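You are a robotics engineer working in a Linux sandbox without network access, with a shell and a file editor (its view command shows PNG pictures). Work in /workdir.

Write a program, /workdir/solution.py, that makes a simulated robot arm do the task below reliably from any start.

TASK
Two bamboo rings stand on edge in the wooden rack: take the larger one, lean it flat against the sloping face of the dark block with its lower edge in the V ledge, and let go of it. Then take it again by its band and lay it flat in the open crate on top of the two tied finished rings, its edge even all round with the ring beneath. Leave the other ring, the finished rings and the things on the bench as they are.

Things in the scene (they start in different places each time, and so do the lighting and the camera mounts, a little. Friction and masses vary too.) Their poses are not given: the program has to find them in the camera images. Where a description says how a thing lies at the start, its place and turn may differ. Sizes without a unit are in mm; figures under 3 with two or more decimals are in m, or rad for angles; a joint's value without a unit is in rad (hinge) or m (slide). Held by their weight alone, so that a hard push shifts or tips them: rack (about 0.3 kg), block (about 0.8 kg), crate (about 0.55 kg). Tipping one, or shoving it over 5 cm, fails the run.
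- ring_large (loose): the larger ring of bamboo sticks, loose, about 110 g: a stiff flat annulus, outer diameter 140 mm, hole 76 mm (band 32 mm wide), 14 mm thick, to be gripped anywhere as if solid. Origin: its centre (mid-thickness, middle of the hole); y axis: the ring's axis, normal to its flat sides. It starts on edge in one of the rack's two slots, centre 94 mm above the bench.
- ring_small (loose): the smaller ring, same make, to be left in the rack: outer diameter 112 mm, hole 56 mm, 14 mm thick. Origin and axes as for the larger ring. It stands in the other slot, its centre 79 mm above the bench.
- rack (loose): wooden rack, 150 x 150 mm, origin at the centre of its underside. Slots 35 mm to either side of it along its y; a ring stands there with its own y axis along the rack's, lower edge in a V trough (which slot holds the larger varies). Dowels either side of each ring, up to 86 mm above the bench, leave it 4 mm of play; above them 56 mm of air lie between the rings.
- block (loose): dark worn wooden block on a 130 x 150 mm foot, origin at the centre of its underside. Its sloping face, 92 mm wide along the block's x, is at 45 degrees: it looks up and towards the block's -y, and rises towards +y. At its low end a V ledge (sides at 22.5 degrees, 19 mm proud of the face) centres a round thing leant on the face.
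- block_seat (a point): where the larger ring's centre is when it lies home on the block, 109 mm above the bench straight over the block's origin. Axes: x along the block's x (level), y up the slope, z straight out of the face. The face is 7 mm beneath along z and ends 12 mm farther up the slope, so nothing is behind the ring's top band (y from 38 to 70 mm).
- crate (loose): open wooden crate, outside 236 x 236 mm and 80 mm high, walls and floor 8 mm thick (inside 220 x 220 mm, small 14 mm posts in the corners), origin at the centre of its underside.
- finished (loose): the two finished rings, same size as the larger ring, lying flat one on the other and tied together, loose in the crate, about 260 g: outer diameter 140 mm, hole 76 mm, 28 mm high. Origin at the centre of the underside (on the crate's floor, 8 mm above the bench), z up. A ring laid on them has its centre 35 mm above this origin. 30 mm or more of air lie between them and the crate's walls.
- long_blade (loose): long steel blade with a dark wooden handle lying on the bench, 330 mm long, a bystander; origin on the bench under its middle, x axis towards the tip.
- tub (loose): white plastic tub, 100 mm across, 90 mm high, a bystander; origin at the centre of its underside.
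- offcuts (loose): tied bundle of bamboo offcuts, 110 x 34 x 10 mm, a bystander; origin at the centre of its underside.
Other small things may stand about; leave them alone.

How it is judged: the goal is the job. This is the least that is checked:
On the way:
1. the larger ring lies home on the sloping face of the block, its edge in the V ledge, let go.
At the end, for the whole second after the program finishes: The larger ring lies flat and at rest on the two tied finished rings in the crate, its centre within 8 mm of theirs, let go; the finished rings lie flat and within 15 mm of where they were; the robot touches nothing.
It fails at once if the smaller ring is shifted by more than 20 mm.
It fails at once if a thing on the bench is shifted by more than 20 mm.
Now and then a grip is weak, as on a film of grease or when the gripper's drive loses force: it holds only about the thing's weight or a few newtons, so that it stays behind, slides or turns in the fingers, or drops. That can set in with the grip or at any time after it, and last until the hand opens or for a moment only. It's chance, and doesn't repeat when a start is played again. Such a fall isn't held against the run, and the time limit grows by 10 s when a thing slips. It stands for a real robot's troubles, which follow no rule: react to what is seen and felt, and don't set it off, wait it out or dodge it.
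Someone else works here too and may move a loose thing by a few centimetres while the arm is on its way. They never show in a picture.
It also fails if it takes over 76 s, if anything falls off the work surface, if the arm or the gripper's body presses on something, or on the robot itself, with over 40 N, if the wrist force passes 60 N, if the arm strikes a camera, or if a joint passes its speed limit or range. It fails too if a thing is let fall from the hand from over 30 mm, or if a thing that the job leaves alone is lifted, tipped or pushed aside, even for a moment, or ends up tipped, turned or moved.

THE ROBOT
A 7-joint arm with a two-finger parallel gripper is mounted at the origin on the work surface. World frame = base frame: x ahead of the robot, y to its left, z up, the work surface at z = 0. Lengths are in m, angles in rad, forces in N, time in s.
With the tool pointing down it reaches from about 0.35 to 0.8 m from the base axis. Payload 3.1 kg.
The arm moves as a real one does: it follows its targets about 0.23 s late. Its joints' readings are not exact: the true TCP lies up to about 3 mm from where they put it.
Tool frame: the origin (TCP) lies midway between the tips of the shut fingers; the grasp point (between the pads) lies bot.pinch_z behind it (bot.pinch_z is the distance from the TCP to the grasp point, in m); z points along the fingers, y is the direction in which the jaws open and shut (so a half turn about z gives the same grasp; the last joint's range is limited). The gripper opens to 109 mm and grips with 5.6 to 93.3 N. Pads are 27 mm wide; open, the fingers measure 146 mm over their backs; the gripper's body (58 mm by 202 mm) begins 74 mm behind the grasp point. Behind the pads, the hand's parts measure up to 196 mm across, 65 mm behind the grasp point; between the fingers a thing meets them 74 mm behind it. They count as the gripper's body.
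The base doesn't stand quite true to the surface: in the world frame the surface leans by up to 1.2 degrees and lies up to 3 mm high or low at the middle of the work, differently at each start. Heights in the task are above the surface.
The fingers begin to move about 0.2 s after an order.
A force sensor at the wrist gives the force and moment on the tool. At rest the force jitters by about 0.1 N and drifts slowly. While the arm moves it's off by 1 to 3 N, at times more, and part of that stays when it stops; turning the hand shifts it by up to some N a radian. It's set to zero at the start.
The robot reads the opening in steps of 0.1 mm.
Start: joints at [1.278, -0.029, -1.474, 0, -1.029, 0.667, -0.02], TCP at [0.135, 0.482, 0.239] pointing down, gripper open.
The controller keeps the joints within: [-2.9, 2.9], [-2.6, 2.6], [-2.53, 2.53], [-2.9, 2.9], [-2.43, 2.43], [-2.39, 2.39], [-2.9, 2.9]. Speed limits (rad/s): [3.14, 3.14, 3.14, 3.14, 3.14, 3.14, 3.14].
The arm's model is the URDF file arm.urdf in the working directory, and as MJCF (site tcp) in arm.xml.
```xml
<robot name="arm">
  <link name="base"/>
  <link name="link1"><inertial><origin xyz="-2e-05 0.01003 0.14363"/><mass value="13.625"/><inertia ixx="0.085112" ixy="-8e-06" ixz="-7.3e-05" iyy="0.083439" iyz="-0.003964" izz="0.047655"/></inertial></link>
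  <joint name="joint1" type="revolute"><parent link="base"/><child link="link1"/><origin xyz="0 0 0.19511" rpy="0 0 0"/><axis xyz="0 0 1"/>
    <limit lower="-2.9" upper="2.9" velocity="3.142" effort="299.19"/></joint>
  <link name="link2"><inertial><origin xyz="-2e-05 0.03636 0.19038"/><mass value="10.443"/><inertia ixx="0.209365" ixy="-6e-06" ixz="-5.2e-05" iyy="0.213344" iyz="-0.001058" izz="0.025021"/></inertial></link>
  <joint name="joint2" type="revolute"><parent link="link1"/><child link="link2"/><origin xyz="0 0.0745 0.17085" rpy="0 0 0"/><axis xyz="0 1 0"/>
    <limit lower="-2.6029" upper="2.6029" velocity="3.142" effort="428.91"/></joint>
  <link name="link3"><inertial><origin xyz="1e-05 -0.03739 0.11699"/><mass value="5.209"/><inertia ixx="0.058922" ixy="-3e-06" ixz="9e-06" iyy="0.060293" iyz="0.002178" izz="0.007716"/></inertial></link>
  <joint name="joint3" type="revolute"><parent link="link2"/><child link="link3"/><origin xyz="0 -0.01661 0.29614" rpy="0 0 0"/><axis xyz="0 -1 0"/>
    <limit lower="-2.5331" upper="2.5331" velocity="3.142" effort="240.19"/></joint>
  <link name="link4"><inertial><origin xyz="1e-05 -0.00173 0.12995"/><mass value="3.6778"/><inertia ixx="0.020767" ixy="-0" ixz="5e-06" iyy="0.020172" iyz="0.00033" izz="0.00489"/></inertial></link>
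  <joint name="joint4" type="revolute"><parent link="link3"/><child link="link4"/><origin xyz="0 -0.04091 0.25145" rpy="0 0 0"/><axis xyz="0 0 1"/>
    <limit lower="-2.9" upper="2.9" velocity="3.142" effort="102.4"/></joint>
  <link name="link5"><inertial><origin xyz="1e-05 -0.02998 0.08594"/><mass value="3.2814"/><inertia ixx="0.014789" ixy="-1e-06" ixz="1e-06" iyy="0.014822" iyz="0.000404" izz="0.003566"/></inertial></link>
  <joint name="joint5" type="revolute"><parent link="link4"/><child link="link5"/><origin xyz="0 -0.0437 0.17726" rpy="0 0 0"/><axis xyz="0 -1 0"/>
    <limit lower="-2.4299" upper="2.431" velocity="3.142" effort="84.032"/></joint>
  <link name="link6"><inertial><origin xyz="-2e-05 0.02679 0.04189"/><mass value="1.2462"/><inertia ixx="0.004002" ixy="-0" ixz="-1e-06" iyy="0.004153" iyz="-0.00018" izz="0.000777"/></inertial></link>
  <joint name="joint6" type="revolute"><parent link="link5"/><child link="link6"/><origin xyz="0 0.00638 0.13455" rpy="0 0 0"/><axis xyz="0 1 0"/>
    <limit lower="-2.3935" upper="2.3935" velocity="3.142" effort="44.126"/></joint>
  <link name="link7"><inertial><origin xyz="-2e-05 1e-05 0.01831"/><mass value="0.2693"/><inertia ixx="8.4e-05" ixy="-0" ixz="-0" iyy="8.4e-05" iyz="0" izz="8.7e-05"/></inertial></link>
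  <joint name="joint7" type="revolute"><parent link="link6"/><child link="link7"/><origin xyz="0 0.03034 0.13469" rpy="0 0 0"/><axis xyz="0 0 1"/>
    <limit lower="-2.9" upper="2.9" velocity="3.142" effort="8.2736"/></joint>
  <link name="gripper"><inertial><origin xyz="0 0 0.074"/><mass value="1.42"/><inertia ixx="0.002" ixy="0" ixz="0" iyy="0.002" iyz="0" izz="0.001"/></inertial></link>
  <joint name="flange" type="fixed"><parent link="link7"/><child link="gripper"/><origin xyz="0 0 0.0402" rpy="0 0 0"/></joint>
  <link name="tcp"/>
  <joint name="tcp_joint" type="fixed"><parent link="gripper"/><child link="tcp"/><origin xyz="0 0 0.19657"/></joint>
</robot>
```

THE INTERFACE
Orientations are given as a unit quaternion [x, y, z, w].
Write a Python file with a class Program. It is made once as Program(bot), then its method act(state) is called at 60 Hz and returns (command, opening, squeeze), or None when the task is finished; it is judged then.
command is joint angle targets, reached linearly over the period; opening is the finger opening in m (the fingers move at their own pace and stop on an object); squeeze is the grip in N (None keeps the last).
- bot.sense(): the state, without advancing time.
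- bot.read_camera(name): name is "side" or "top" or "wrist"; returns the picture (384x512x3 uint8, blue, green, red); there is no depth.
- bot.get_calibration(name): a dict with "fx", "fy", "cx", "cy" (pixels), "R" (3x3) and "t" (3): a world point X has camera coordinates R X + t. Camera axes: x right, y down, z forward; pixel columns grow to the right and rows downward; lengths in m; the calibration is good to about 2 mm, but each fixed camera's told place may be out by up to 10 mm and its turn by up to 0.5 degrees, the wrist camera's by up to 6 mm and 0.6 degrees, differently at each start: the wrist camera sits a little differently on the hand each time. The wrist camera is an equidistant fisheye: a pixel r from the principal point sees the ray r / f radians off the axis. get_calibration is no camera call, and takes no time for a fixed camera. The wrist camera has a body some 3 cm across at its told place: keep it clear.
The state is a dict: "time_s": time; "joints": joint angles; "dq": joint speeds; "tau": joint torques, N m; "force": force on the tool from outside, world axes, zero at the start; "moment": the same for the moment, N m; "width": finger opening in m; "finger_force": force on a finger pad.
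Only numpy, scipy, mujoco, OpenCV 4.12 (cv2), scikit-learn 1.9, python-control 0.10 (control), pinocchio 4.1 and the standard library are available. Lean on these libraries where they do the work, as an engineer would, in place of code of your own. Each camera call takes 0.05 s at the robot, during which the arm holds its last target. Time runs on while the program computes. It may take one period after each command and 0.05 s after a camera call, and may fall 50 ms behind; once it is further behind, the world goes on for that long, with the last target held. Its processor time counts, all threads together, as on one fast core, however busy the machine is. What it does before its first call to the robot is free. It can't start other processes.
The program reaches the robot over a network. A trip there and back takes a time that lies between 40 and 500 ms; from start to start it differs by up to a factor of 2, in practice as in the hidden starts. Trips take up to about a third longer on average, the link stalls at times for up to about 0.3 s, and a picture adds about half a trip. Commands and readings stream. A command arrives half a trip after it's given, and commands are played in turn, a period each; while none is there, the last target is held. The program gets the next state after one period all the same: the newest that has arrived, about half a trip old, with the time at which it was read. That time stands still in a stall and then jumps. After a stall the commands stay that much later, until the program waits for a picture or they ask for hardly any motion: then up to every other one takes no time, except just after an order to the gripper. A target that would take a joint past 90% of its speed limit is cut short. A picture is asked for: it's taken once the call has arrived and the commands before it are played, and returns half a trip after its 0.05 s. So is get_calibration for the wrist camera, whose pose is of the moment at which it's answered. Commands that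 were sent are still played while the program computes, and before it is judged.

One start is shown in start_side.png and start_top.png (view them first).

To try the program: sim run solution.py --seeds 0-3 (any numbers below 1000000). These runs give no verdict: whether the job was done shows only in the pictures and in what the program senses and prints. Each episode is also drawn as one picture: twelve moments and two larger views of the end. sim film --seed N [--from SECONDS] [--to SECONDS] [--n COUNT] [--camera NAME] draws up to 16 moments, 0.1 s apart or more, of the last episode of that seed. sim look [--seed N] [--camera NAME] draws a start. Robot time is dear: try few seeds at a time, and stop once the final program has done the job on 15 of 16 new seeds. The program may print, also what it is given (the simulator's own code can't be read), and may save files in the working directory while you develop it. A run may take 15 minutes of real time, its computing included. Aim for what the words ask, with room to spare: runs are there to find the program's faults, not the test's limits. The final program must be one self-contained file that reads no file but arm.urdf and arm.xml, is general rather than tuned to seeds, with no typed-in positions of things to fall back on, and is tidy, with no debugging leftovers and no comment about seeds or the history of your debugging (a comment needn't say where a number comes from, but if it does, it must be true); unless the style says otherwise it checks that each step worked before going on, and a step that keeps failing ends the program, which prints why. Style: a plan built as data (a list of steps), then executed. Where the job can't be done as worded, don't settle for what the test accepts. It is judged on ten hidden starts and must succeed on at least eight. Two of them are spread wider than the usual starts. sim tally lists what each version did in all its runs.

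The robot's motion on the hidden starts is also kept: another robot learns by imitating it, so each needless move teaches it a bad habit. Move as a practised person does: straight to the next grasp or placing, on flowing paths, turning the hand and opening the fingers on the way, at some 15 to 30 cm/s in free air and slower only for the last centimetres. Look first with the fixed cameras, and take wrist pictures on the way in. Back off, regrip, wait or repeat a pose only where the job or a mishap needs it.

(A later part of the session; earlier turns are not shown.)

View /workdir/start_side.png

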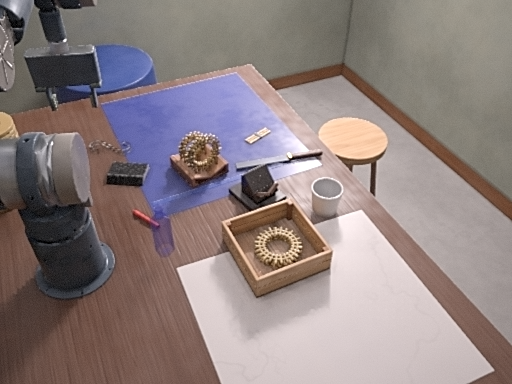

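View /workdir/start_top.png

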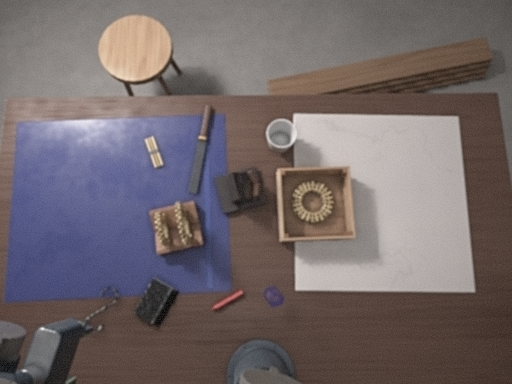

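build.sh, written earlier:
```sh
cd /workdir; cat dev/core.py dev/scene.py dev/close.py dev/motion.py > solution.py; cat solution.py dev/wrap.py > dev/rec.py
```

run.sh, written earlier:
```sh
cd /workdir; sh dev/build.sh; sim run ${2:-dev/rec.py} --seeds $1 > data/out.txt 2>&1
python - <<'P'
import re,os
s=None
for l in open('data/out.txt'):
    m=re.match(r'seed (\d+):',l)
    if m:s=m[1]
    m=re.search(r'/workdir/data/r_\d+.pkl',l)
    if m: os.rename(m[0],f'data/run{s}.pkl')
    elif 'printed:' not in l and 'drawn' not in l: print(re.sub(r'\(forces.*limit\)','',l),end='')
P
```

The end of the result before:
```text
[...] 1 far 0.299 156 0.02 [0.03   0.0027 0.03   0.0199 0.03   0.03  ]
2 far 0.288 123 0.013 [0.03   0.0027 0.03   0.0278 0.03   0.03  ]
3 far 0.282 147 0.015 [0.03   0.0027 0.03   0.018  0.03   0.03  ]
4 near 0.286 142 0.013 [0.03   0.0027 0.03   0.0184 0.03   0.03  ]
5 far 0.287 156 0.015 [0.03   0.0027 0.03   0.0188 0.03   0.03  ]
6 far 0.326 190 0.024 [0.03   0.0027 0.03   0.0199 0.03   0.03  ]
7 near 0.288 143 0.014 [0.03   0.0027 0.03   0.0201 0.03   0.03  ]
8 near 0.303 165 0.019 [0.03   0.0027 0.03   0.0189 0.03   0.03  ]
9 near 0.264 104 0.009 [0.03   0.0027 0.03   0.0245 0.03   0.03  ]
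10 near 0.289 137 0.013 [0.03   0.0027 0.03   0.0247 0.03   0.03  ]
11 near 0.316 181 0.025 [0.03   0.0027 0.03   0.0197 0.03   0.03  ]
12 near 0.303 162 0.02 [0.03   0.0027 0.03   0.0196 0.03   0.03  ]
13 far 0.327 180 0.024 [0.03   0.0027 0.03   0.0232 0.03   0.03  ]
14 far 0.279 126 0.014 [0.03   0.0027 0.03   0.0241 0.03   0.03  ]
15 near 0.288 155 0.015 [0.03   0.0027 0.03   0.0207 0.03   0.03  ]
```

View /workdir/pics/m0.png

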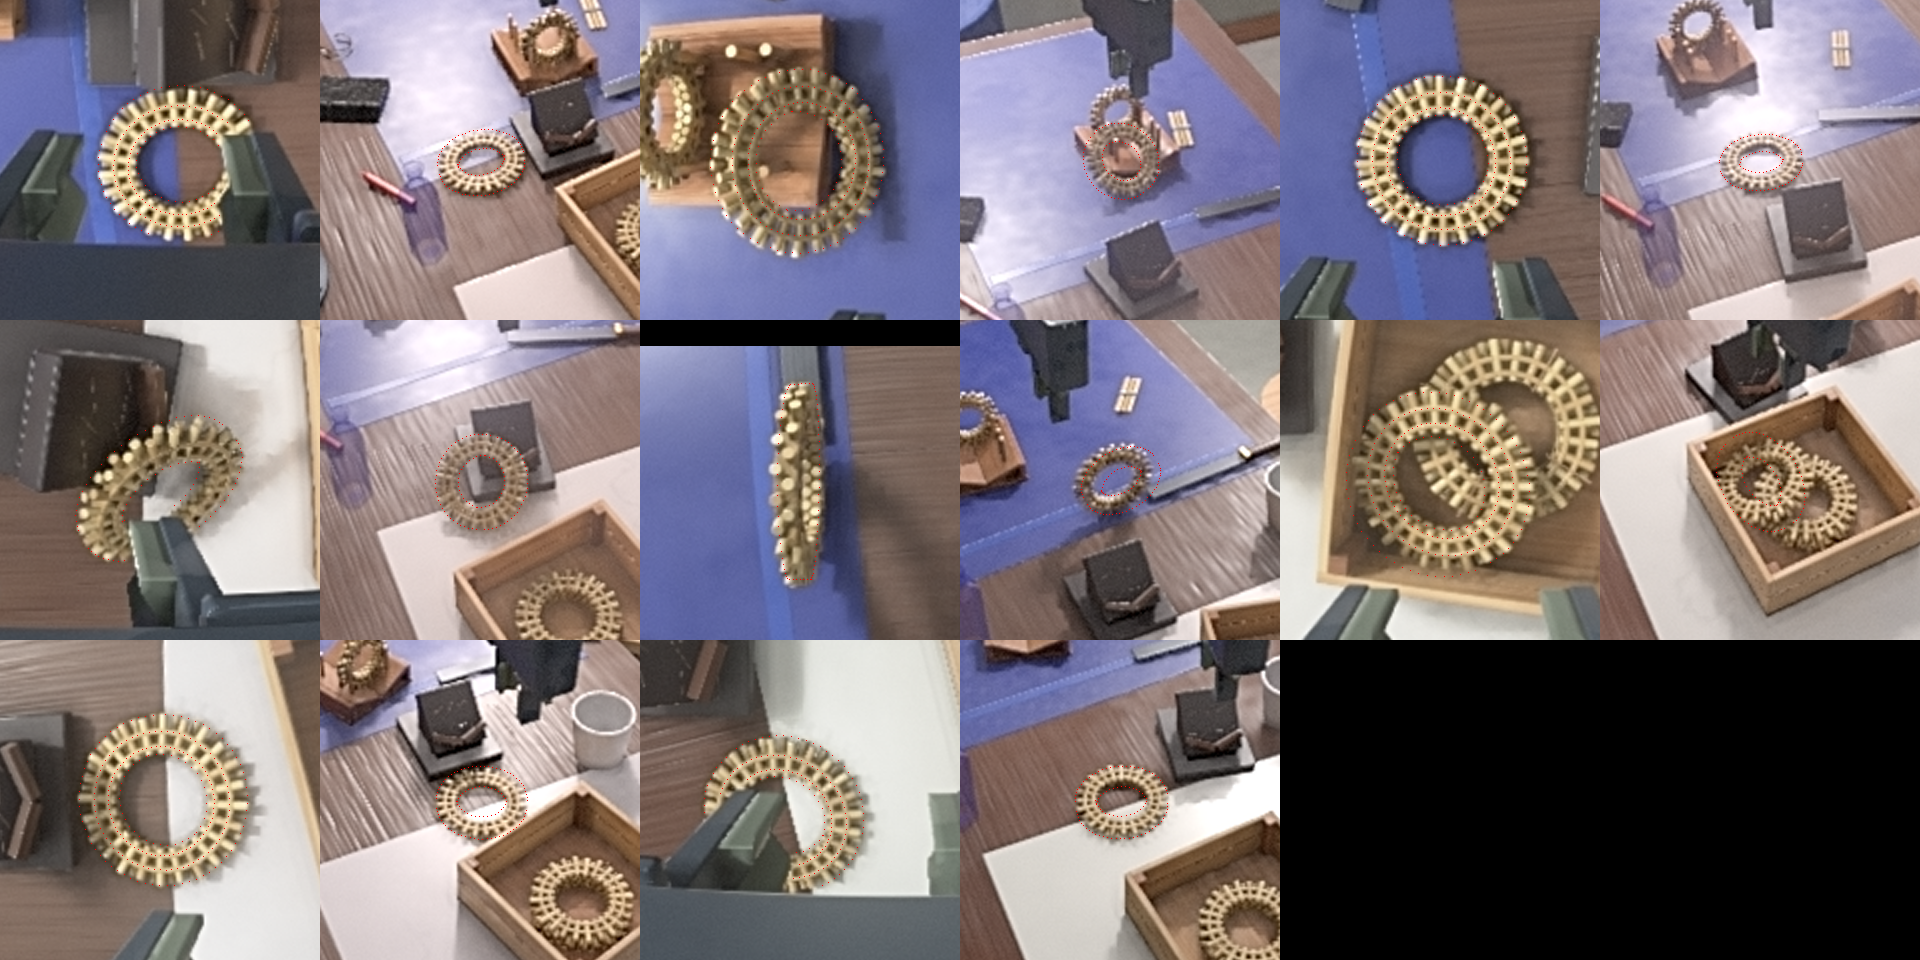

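```bash
cd /workdir && sh dev/build.sh; wc -l solution.py; cat dev/core.py dev/scene.py
```

```bash
cd /workdir && cat dev/close.py dev/motion.py
```

```bash
cd /workdir && cat dev/job.py; cat dev/wrap.py dev/run.sh dev/ed.py
```

```text
1238 solution.py
import itertools
from collections import Counter
from dataclasses import dataclass
from typing import Callable

import cv2
import mujoco
import numpy as np
from scipy.spatial.transform import Rotation

cv2.setNumThreads(1)

MM = 1e-3
DT = 1 / 60
UP = np.array([0.0, 0.0, 1.0])


# ---------------------------------------------------------------- poses

def pose(p=(0, 0, 0), turn=(0, 0, 0)):
    """4x4 pose from a place and a rotation vector."""
    T = np.eye(4)
    T[:3, :3] = cv2.Rodrigues(np.array(turn, float))[0]
    T[:3, 3] = p
    return T


def standing(x):
    """Pose of a thing that stands on the bench: x, y, z, yaw."""
    return pose(x[:3], (0, 0, x[3]))


def shifted(T, offset):
    """T moved by an offset in world axes."""
    return pose(offset) @ T


def apply(T, points):
    return points @ T[:3, :3].T + T[:3, 3]


def unit(v):
    return v / np.maximum(np.linalg.norm(v, axis=-1, keepdims=True), 1e-12)


def rotvec(R):
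    return Rotation.from_matrix(R).as_rotvec()


def yaw_of(T):
    return np.arctan2(T[1, 0], T[0, 0])


def wrap(angle, period=2 * np.pi):
    return (angle + period / 2) % period - period / 2


inv = np.linalg.inv


# ---------------------------------------------------------------- shapes

def box(x, y, z, frame=np.eye(4)):
    """A box from its extents in mm along the axes of a frame: (pose, half sizes)."""
    ends = np.array([x, y, z]) * MM
    return frame @ pose(ends.mean(1)), np.ptp(ends, axis=1) / 2


class Boxes:
    """A rigid thing made of boxes. The edges of `drawn` are looked for in pictures."""
    cue, proud = "colour", 0.7 * MM

    def __init__(self, drawn, plain=(), step=8 * MM):
        frames, halves = zip(*drawn, *plain)
        self.to_box, self.half = inv(np.array(frames)), np.array(halves)
        rows = []
        for frame, half in drawn:
            for k, si, sj in itertools.product(range(3), (-1, 1), (-1, 1)):
                i, j = (k + 1) % 3, (k + 2) % 3
                along, a, b = frame[:3, k], si * frame[:3, i], sj * frame[:3, j]
                count = int(2 * half[k] / step)
                for s in (np.arange(count) + 0.5) / max(count, 1) * 2 - 1:
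                    point = frame[:3, 3] + half[i] * a + half[j] * b + s * half[k] * along
                    rows.append((point, along, a, b))
        self.rows = np.array(rows).reshape(-1, 4, 3)

    def local(self, points):
        return points @ self.to_box[:, :3, :3].transpose(0, 2, 1) + self.to_box[:, None, :3, 3]

    def outline(self, eye):
        """Edge points that face the eye: points, tangents, outward directions, weights."""
        point, along, a, b = self.rows.transpose(1, 0, 2)
        front = (((eye - point) * a).sum(1) > 0).astype(int) + (((eye - point) * b).sum(1) > 0)
        keep = front > 0
        return point[keep], along[keep], (a + b)[keep], np.where(front[keep] == 1, 1.0, 0.5)

    def hides(self, eye, points):
        start = self.local(eye[None])
        ray = self.local(points) - start + 1e-12
        a, b = (-self.half[:, None] - start) / ray, (self.half[:, None] - start) / ray
        enter, leave = np.minimum(a, b).max(2), np.maximum(a, b).min(2)
        return ((enter < leave) & (enter < 1) & (leave > 0)).any(0)

    def distance(self, points):
        beyond = np.abs(self.local(points)) - self.half[:, None]
        return (np.linalg.norm(np.maximum(beyond, 0), axis=2) + np.minimum(beyond.max(2), 0)).min(0)


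def face_on(eye):
    """Whether an eye near enough to make out a ring's hoops looks at its face."""
    return 0.55 * np.linalg.norm(eye) < abs(eye[2]) < 0.6


class Ring:
    """A flat bamboo annulus about its z axis; diameters and thickness in mm."""
    cue, proud = "bamboo", 1.5 * MM
    RAGGED = 1.2 * MM  # the sticks end this much short of the outer diameter, on average

    def __init__(self, outer, hole, thickness):
        self.outer, self.inner, self.half = outer * MM / 2, hole * MM / 2, thickness * MM / 2
        rows = []
        for radius, out in ((self.outer - self.RAGGED, 1), (self.inner, -1)):
            for angle in np.linspace(0, 2 * np.pi, int(radius / MM), endpoint=False):
                radial = np.array([np.cos(angle), np.sin(angle), 0])
                for side in (-1, 1):
                    rows.append((radius * radial + side * self.half * UP, np.cross(UP, radial),
                                 out * radial, side * UP))
        self.rows = np.array(rows)

    def outline(self, eye):
        """The silhouette: rim points, and the two ends that show when seen edge on."""
        point, along, a, b = self.rows.transpose(1, 0, 2)
        keep = (((eye - point) * a).sum(1) > 0) != (((eye - point) * b).sum(1) > 0)
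        point, along, out = point[keep], along[keep], (a + b)[keep]
        reach = np.hypot(*eye[:2])
        if reach > 2 * max(self.outer, abs(eye[2])):
            angle = np.arctan2(eye[1], eye[0]) + np.repeat([-1, 1], 5) * np.arccos(self.outer / reach)
            radial = np.c_[np.cos(angle), np.sin(angle), np.zeros(10)]
            ends = (self.outer - self.RAGGED) * radial + np.outer(np.tile(np.linspace(-0.7, 0.7, 5), 2), self.half * UP)
            point, along, out = np.r_[point, ends], np.r_[along, np.tile(UP, (10, 1))], np.r_[out, radial]
        return point, along, out, np.full(len(point), 0.5 if face_on(eye) else 1.0)

    def hides(self, eye, points):
        ray = points - eye + 1e-12
        a, b = (-self.half - eye[2]) / ray[:, 2], (self.half - eye[2]) / ray[:, 2]
        enter, leave = np.maximum(np.minimum(a, b), 0), np.minimum(np.maximum(a, b), 1)
        nearest = np.clip(-(ray[:, :2] @ eye[:2]) / (ray[:, :2] ** 2).sum(1), enter, leave)
        low, first, last = (np.linalg.norm(eye[:2] + s[:, None] * ray[:, :2], axis=1)
                            for s in (nearest, enter, leave))
        return (enter < leave) & (low < self.outer) & (np.maximum(first, last) > self.inner)

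    def distance(self, points):
        radius = np.hypot(points[:, 0], points[:, 1])
        beyond = np.c_[np.maximum(radius - self.outer, self.inner - radius), np.abs(points[:, 2]) - self.half]
        return np.linalg.norm(np.maximum(beyond, 0), axis=1) + np.minimum(beyond.max(1), 0)


class Hoops:
    """The two thin hoops that bind the sticks on either face of a ring."""
    cue, proud = "hoop", 2 * MM
    RADII, SUNK = (43.8 * MM, 55.9 * MM), 1.0 * MM

    def __init__(self, ring):
        self.height = ring.half - self.SUNK
        angle = np.linspace(0, 2 * np.pi, 72, endpoint=False)
        radial = np.c_[np.cos(angle), np.sin(angle), 0 * angle]
        self.points = np.concatenate([radius * radial for radius in self.RADII])

    def outline(self, eye):
        point = self.points[:len(self.points) * face_on(eye)]
        face = np.tile(np.sign(eye[2]) * UP, (len(point), 1))
        return point + self.height * face, unit(np.cross(UP, point)), face, np.full(len(point), 2.0)

    def hides(self, eye, points):
        return np.zeros(len(points), bool)


# ---------------------------------------------------------------- pictures

class View:
    """One picture with its camera, and the things known to stand in the way in it."""

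    def __init__(self, picture, lens, camera, fisheye=False, screens=()):
        self.camera, self.fisheye, self.screens = camera, fisheye, list(screens)
        self.focal, self.centre = np.array([lens["fx"], lens["fy"]]), np.array([lens["cx"], lens["cy"]])
        self.size = np.array(picture.shape[1::-1])
        b, g, r = cv2.split(cv2.log(cv2.GaussianBlur(picture.astype(np.float32), (0, 0), 0.7) + 12))
        self.light, red, warm = (b + g + r) / 3, r - g, g - b
        self.cues = {}
        if not fisheye:
            # The fixed cameras see the whole bench, whose brightest part is white.
            dim, bright = np.percentile(self.light[::4, ::4], (25, 92)).tolist()
            red, warm = (c - np.median(c[self.light > bright]) for c in (red, warm))
            self.cues["dark"] = np.clip(0.4 * (dim - self.light) - 1.5 * cv2.magnitude(red, warm), -0.3, 0)
        self.cues["colour"] = cv2.merge([0.4 * self.light, red, warm])
        yellow = warm - 0.9 * red
        self.cues["bamboo"] = np.clip(yellow + np.minimum(3 * red, 0), -0.02, 0.14) if fisheye else np.clip(yellow, -0.05, 0.25)

    def project(self, points):
        c = (points - self.camera[:3, 3]) @ self.camera[:3, :3]
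        if self.fisheye:
            off = np.hypot(c[..., :1], c[..., 1:2]) + 1e-12
            return c[..., :2] / off * np.arctan2(off, c[..., 2:]) * self.focal + self.centre
        return c[..., :2] / c[..., 2:] * self.focal + self.centre

    def rays(self, pixels):
        flat = (pixels - self.centre) / self.focal
        off = np.linalg.norm(flat, axis=-1, keepdims=True) + 1e-12
        angle = off if self.fisheye else np.arctan(off)
        return np.concatenate([flat / off * np.sin(angle), np.cos(angle)], -1) @ self.camera[:3, :3].T

    @staticmethod
    def sample(image, pixels):
        return cv2.remap(image, pixels.astype(np.float32), None, cv2.INTER_LINEAR,
                         borderMode=cv2.BORDER_REPLICATE)

    def ridges(self, pixel, normal, reach, scale):
        """How strongly a line 3 mm wide shows at each offset along the normals; `scale` is in pixels per mm."""
        line = pixel[:, None] + np.arange(-reach, reach + 1)[:, None] * normal[:, None]
        across = scale * normal[:, None]
        left, middle, right = (sum(self.sample(self.light, line + 2.7 * j * across + 3 * k * across[..., ::-1] * (1, -1))
                                   for k in (-1, 0, 1)) / 3 for j in (-1, 0, 1))
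        power = np.maximum(middle - np.maximum(left, right), 0) ** 2
        return power / (power + 0.1 ** 2), power

    def steps(self, cue, pixel, normal, reach):
        """How strongly an edge shows (0..1) at each whole-pixel offset along the normals."""
        depth = 3 if cue == "bamboo" and self.fisheye else 1  # seen from close by, a ring's edge is ragged
        line = pixel[:, None] + np.arange(-reach - depth, reach + depth + 1)[:, None] * normal[:, None]
        aside = 1.5 * depth * normal[:, None, ::-1] * (1, -1)
        value = sum(self.sample(self.cues[cue], line + k * aside) for k in (-1, 0, 1)) / 3
        count = 2 * reach + 1
        step = sum(value[:, depth - k:][:, :count] - value[:, depth + k:][:, :count] for k in range(1, depth + 1)) / depth
        power = (step ** 2).sum(2) if cue == "colour" else np.maximum(step, 0) ** 2
        return power / (power + 0.07 ** 2), power


def hidden(things, eye, points):
    mask = np.zeros(len(points), bool)
    for shape, T in things:
        back = inv(T)
        mask |= shape.hides(apply(back, eye), apply(back, points))
    return mask


class Outlines:
    """The visible outline of a model in some views, linearised in the model's parameters."""

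    def __init__(self, views, model, x, others, reach):
        self.reach = reach
        things = model(x)
        nudged = [model(x + 1e-4 * e) for e in np.eye(len(x))]
        parts = [(np.zeros((0, len(x))), np.zeros(0), *np.zeros((2, 0, 2 * reach + 1)))]
        self.marks = []
        for view, (k, (shape, T)) in itertools.product(views, enumerate(things)):
            eye = view.camera[:3, 3]
            local, along, out, weight = shape.outline(apply(inv(T), eye))
            point, along, out = apply(T, local), along @ T[:3, :3].T, out @ T[:3, :3].T
            pixel = view.project(point)
            across = unit(np.cross(along, eye - point))
            across *= np.where((across * out).sum(1) < 0, -1, 1)[:, None]
            keep = ((pixel > 3) & (pixel < view.size - 4)).all(1)
            keep &= ~hidden([*things, *others], eye, point + shape.proud * out + 0.3 * MM * across)
            for side in (-3 * MM, 3 * MM):
                keep &= ~hidden(view.screens, eye, point + side * across)
            if shape.cue == "bamboo":
                rings = [thing for thing in (*things, *others) if thing[0].cue == "bamboo"]
                keep &= ~hidden(rings, eye, eye + 2 * (point + 3 * MM * across - eye))
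            if not keep.any():
                continue
            local, point, pixel = local[keep], point[keep], pixel[keep]
            normal = unit(view.project(point + 1e-4 * along[keep]) - pixel)[:, ::-1] * (1, -1)
            normal *= np.sign(((view.project(point + 1e-4 * across[keep]) - pixel) * normal).sum(1))[:, None]
            moved = view.project(np.array([apply(n[k][1], local) for n in nudged]))
            if shape.cue == "hoop":
                found = view.ridges(pixel, normal, reach, view.focal[0] * MM / np.linalg.norm(T[:3, 3] - eye))
            else:
                found = view.steps(shape.cue, pixel, normal, reach)
            parts.append((((moved - pixel) * normal).sum(2).T / 1e-4, weight[keep], *found))
            self.marks.append((view, pixel, normal, local))
        self.jacobian, self.weight, self.edge, self.power = (np.concatenate(p) for p in zip(*parts))

    def score(self, moves, slack=0):
        """Mean edge strength under the outline after each of the moves."""
        if not len(self.weight):
            return np.zeros(len(moves))
        edge = cv2.dilate(self.edge.astype(np.float32), np.ones((1, 2 * slack + 1)))
        edge = (edge - 0.5 * edge.mean(1, keepdims=True)) * self.weight[:, None]
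        at = np.clip(np.rint(moves @ self.jacobian.T).astype(int) + self.reach, 0, 2 * self.reach)
        return edge[np.arange(len(edge)), at].sum(1) / (self.weight.sum() + 10)

    def settle(self, pull, sigma, widths):
        """The move that lays the outline on the nearest edges, against a Gaussian prior."""
        move, offsets = np.zeros(len(pull)), np.arange(-self.reach, self.reach + 1)
        for width in widths:
            near = np.exp(-0.5 * ((offsets - (self.jacobian @ move)[:, None]) / width) ** 2)
            vote = self.power * self.edge * near + 1e-12
            target = vote @ offsets / vote.sum(1)
            weighted = self.jacobian.T * (self.weight * (self.edge * near).max(1)) / (2 * width) ** 2
            move = np.linalg.solve(weighted @ self.jacobian + np.diag(sigma ** -2.0),
                                   weighted @ target + pull / sigma ** 2)
        return move


def grid(*axes):
    """All moves within (range, step) on each axis; None leaves an axis alone."""
    ticks = [[0.0] if a is None else np.arange(-round(a[0] / a[1]), round(a[0] / a[1]) + 1) * a[1] for a in axes]
    return np.stack(np.meshgrid(*ticks, indexing="ij"), -1).reshape(-1, len(axes))


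def fit(views, model, x, sigma, others=(), searches=(), widths=(2.5, 1.5, 1.2), prior=None):
    """Fit model(x) -> [(shape, pose)] to the views. Returns the parameters and a score (0..1).

    Each search is (moves, reach in pixels, slack in pixels); `sigma` holds the
    final refinement near `prior`, or else near the outcome of the searches."""
    x, sigma = np.array(x, float), np.array(sigma, float)
    for moves, reach, slack in searches:
        x = x + moves[Outlines(views, model, x, others, reach).score(moves, slack).argmax()]
    prior = x if prior is None else prior
    for width in widths:
        lines = Outlines(views, model, x, others, 10)
        move = lines.settle(prior - x, sigma, [width] * 12)
        x = x + move
    return x, lines.score(move[None], 1)[0]


# ---------------------------------------------------------------- the things

SIDES = (-1, 1)
SEAT = pose((0, 0, 109 * MM), (np.pi / 4, 0, 0))
ON_EDGE = pose(turn=(np.pi / 2, 0, 0))
LARGE_SLOT = pose((0, -35 * MM, 94 * MM)) @ ON_EDGE  # the rack's -y is taken towards the larger ring
SMALL_SLOT = pose((0, 35 * MM, 79 * MM)) @ ON_EDGE
LARGE, SMALL, FINISHED = Ring(140, 76, 14), Ring(112, 56, 14), Ring(140, 76, 28)
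LARGE_HOOPS, FINISHED_HOOPS = Hoops(LARGE), Hoops(FINISHED)
FINISHED_HEIGHT = 22 * MM  # of their middle above the bench
RACK = Boxes([box((-74, 74), (-74, 74), (0, 12))]
             + [box(sorted((0, 77 * s)), (-74, 74), (-4, 0), pose((0, 0, 21 * MM), (0, -0.31 * s, 0))) for s in SIDES],
             [box(sorted((68 * s, 73 * s)), (-73, 73), (12, 42)) for s in SIDES])
DOWELS = Boxes([], [box((x - 4, x + 4), (y - 4, y + 4), (20, 86)) for x in (-42, 42) for y in (-48, -22, 22, 48)])
LEDGE_BARS = [box(sorted((-29 * s, 15.5 * s)), (-79.5, -70), (-7, 11), SEAT @ pose(turn=(0, 0, s * np.pi / 8)))
              for s in SIDES]
LEDGE = Boxes([], LEDGE_BARS)
BLOCK = Boxes([box((-64, 64), (-74, 74), (0, 17)), box((-45, 45), (-87, 11), (-34, -8), SEAT), *LEDGE_BARS],
              [box((-40, 40), (-15, 32), (17, 79))], step=6 * MM)
CRATE = Boxes([box((-117.5, 117.5), (110.5, 117.5), (0, 79.5), pose(turn=(0, 0, k * np.pi / 2))) for k in range(4)],
              [box((-110, 110), (-110, 110), (0, 8))]
              + [box(sorted((96 * a, 110 * a)), sorted((96 * b, 110 * b)), (8, 79)) for a in SIDES for b in SIDES],
              step=12 * MM)


def hand_shape(width):
    """The gripper at an opening, in the tool frame."""
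    gap = width / MM / 2
    parts = [box((-26, 26), (-101, 101), (-165, -94))]
    for s in SIDES:
        parts += [box((-13.5, 13.5), sorted((s * gap, s * (gap + 18))), (-80, 0)),
                  box((-24, 24), sorted((s * gap, s * (gap + 44))), (-95, -77))]
    return Boxes([], parts)


class HandEdges:
    """The edges of the hand that the wrist camera sees, in the tool frame."""
    cue, proud = "colour", 0.0

    def __init__(self, width):
        gap = width / MM / 2
        lines = [((-13.2, gap + 10, -3.3), (-13.2, gap + 15, -3.3), 5),   # tip of the finger
                 ((-10.9, gap + 1.5, 1.3), (-10.9, gap + 7, 1.3), 5),     # tip of the pad
                 ((-13.2, gap + 16, -4), (-13.2, gap + 17.5, -52), 14),   # back of the finger
                 ((-10.9, gap + 10, -4), (-10.9, gap + 10, -40), 10),     # back of the pad
                 ((12.3, gap - 0.4, -3), (12.3, gap - 0.4, -10), 4),      # far edge of the pad
                 ((-23.7, gap + 14, -79.5), (-23.7, gap + 36, -79.5), 12),  # carriage
                 ((-25.6, 2, -94.9), (-25.6, 76, -94.9), 24),             # front of the body
                 ((-25.6, 89.1, -98), (-25.6, 89.1, -106), 6)]            # end of the body
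        self.rows = np.array([(p, unit(np.subtract(b, a))) for a, b, n in lines for p in np.linspace(a, b, n) * MM])
        self.rows = np.r_[self.rows, self.rows * (1, -1, 1)]

    def outline(self, eye):
        point, along = self.rows.transpose(1, 0, 2)
        return point, along, unit(np.cross(along, eye - point)), np.ones(len(point))

    def hides(self, eye, points):
        return np.zeros(len(points), bool)


def rack_model(x):
    T = standing(x)
    return [(RACK, T), (LARGE, T @ LARGE_SLOT), (SMALL, T @ SMALL_SLOT)]


def block_model(x):
    return [(BLOCK, standing(x))]


def crate_model(x):
    return [(CRATE, standing(x))]


def finished_model(x):
    T = pose(x[:3] + FINISHED_HEIGHT * UP)
    return [(FINISHED, T), (FINISHED_HOOPS, T)]


def ring_model(T):
    return [(LARGE, T), (LARGE_HOOPS, T)]


def nudge(T, x):
    """A ring's pose moved along its own axes (x[:3]) and tilted about them (x[3:5])."""
    return T @ pose(x[:3], (x[3], x[4], 0))


# ---------------------------------------------------------------- finding them

class Mishap(Exception):
    """A step did not work. `resume` names the step to go on from, if not the usual one."""

    def __init__(self, why, resume=None):
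        super().__init__(why)
        self.resume = resume


CELL = 4 * MM
BENCH = np.stack(np.meshgrid(np.arange(0.1, 0.9, CELL), np.arange(-0.7, 0.7, CELL), indexing="ij"), -1)
IN_REACH = np.abs(np.linalg.norm(BENCH, axis=2) - 0.575) < 0.26


def plan_view(view, image, height):
    """An image laid out on the bench's grid, as if all of it were at one height."""
    return view.sample(image, view.project(np.dstack([BENCH, np.full(BENCH.shape[:2], height)])))


def speckle(view):
    """Fine contrast, which the rings' sticks have and smooth wood has not."""
    return cv2.GaussianBlur(np.abs(view.light - cv2.blur(view.light, (3, 3))), (0, 0), 1)


def peaks(plan, inner, outer, count, apart=0.09):
    """Places where `plan` is higher on an annulus than on the rest of a slightly larger disc."""
    radius = np.hypot(*np.mgrid[-25:26, -25:26]) * CELL
    on = (radius >= inner) & (radius < outer)
    off = ~on & (radius < outer + 0.025)
    response = np.where(IN_REACH, cv2.filter2D(plan, -1, on / on.sum() - off / off.sum()), -np.inf)
    found = []
    for _ in range(count):
        found.append(BENCH.reshape(-1, 2)[response.argmax()])
        response[np.linalg.norm(BENCH - found[-1], axis=2) < apart] = -np.inf
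    return found


def likeness(view, image, things, holes=()):
    """Correlation of an image with the silhouette of some things, at the best small shift."""
    span, play = 40, 12
    eye, centre = view.camera[:3, 3], np.rint(view.project(np.r_[things[0][1][:2, 3], 0.06]))
    pixels = centre + np.dstack(np.meshgrid(*[np.arange(-span, span + 1, 2)] * 2))
    far = eye + 3 * view.rays(pixels.reshape(-1, 2))
    mask = (hidden(things, eye, far) & ~hidden(holes, eye, far)).reshape(pixels.shape[:2]).astype(np.float32)
    mask = cv2.resize(cv2.GaussianBlur(mask, (3, 3), 0.5), (2 * span + 1,) * 2)
    patch = cv2.getRectSubPix(image, (2 * (span + play) + 1,) * 2, tuple(centre))
    return cv2.matchTemplate(patch, mask, cv2.TM_CCOEFF_NORMED).max()


def square_up(top, model, place):
    """The four quarter turns of a squarish thing near `place` in the top view, as x, y, z, yaw."""
    wide = grid((0.028, 0.004), (0.028, 0.004), None, (0.2, 0.1))
    tries = [fit([top], model, np.r_[place, 0, yaw], (0.01, 0.01, 0.001, 0.1), searches=[(wide, 16, 1)],
                 widths=(1.5, 1.0)) for yaw in np.arange(-3, 3) * np.pi / 6]
    return max(tries, key=lambda t: t[1])[0] + np.outer(np.arange(4) * np.pi / 2, (0, 0, 0, 1))


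def likeliest(name, candidates, score):
    scores = [score(x) for x in candidates]
    if max(scores) < 0.5:
        raise Mishap(f"the {name} is not to be seen")
    return candidates[np.argmax(scores)]


def find_block(top, side):
    """The block shows best from the side; the top view then corrects its place."""
    wide, fine = grid((0.045, 0.005), (0.045, 0.005), None, (0.2, 0.1)), grid((0.027, 0.003), (0.027, 0.003), None, None)
    sigma = (0.01, 0.01, 0.001, 0.1)
    places = peaks(sum(plan_view(view, view.cues["dark"], 0.05) for view in (top, side)), 0, 0.065, 2)
    tries = [fit([side], block_model, np.r_[place, 0, yaw], sigma, searches=[(wide, 24, 1)], widths=(1.2,))
             for place in places for yaw in np.arange(-6, 6) * np.pi / 6]
    def score(x):
        return sum(likeness(view, view.cues["dark"], block_model(x), [(LEDGE, standing(x))])
                   + Outlines([view], block_model, x, (), 16).score(fine).max() for view in (top, side)) / 3
    x = likeliest("block", [fit([side], block_model, x, sigma, widths=(1.5, 1.0))[0]
                            for x, _ in sorted(tries, key=lambda t: t[1])[-5:]], score)
    return (x + fit([top], block_model, x, sigma, searches=[(fine, 16, 0)], widths=(1.0,))[0]) / 2


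def survey(top, side):
    """Rough places of the rack, block, crate and finished rings from the fixed cameras."""
    bamboo = top.cues["bamboo"]
    places = [np.r_[p, 0] for p in peaks(plan_view(top, bamboo, 0.036), LARGE.inner, LARGE.outer, 2)]
    finished = likeliest("stack of finished rings", places, lambda x: likeness(top, bamboo, finished_model(x)))
    finished = fit([top], finished_model, finished, (0.01, 0.01, 0.001))[0]
    crate = square_up(top, crate_model, finished[:2])[0]

    plan = plan_view(top, speckle(top) * (bamboo > 0), 0.1) * (np.linalg.norm(BENCH - crate[:2], axis=2) > 0.19)
    sticks, wood = speckle(side), side.cues["colour"][..., 1:].sum(2)
    rack = likeliest("rack", [x for p in peaks(plan, 0, 0.07, 2) for x in square_up(top, rack_model, p)],
                     lambda x: (likeness(top, bamboo, rack_model(x)[1:]) + likeness(side, sticks, rack_model(x)[1:])
                                + likeness(side, wood, rack_model(x))) / 3)

    block = find_block(top, side)
    return rack, block, crate, finished


def clutter_map(top):
    """How much of the bench around each place is covered by small things of any kind (0..1)."""
    plan = plan_view(top, top.cues["colour"], 0.04)
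    plan = np.clip(plan * 128 + (-128, 128, 128), 0, 255).astype(np.uint8)
    return cv2.blur((cv2.absdiff(plan, cv2.medianBlur(plan, 41)).max(2) > 12).astype(np.float32), (7, 7))


def find_mount(picture, lens, told, width):
    """The wrist camera's pose on the hand, corrected by where the hand shows in its picture."""
    edges, view = HandEdges(width), View(picture, lens, np.eye(4), fisheye=True)
    def mount(x):
        return shifted(told, x[:3]) @ pose(turn=x[3:])
    coarse = grid((7 * MM, 0.7 * MM), (7 * MM, MM), (6 * MM, 2 * MM), (0.007, 0.007), None, None)
    x, score = fit([view], lambda x: [(edges, inv(mount(x)))], np.zeros(6), (3 * MM,) * 3 + (0.004,) * 3,
                   searches=[(coarse, 36, 2)], widths=(3, 2, 1.5, 1.2), prior=np.zeros(6))
    if score < 0.15:
        raise Mishap("the wrist camera does not show the hand")
    return mount(x)
```

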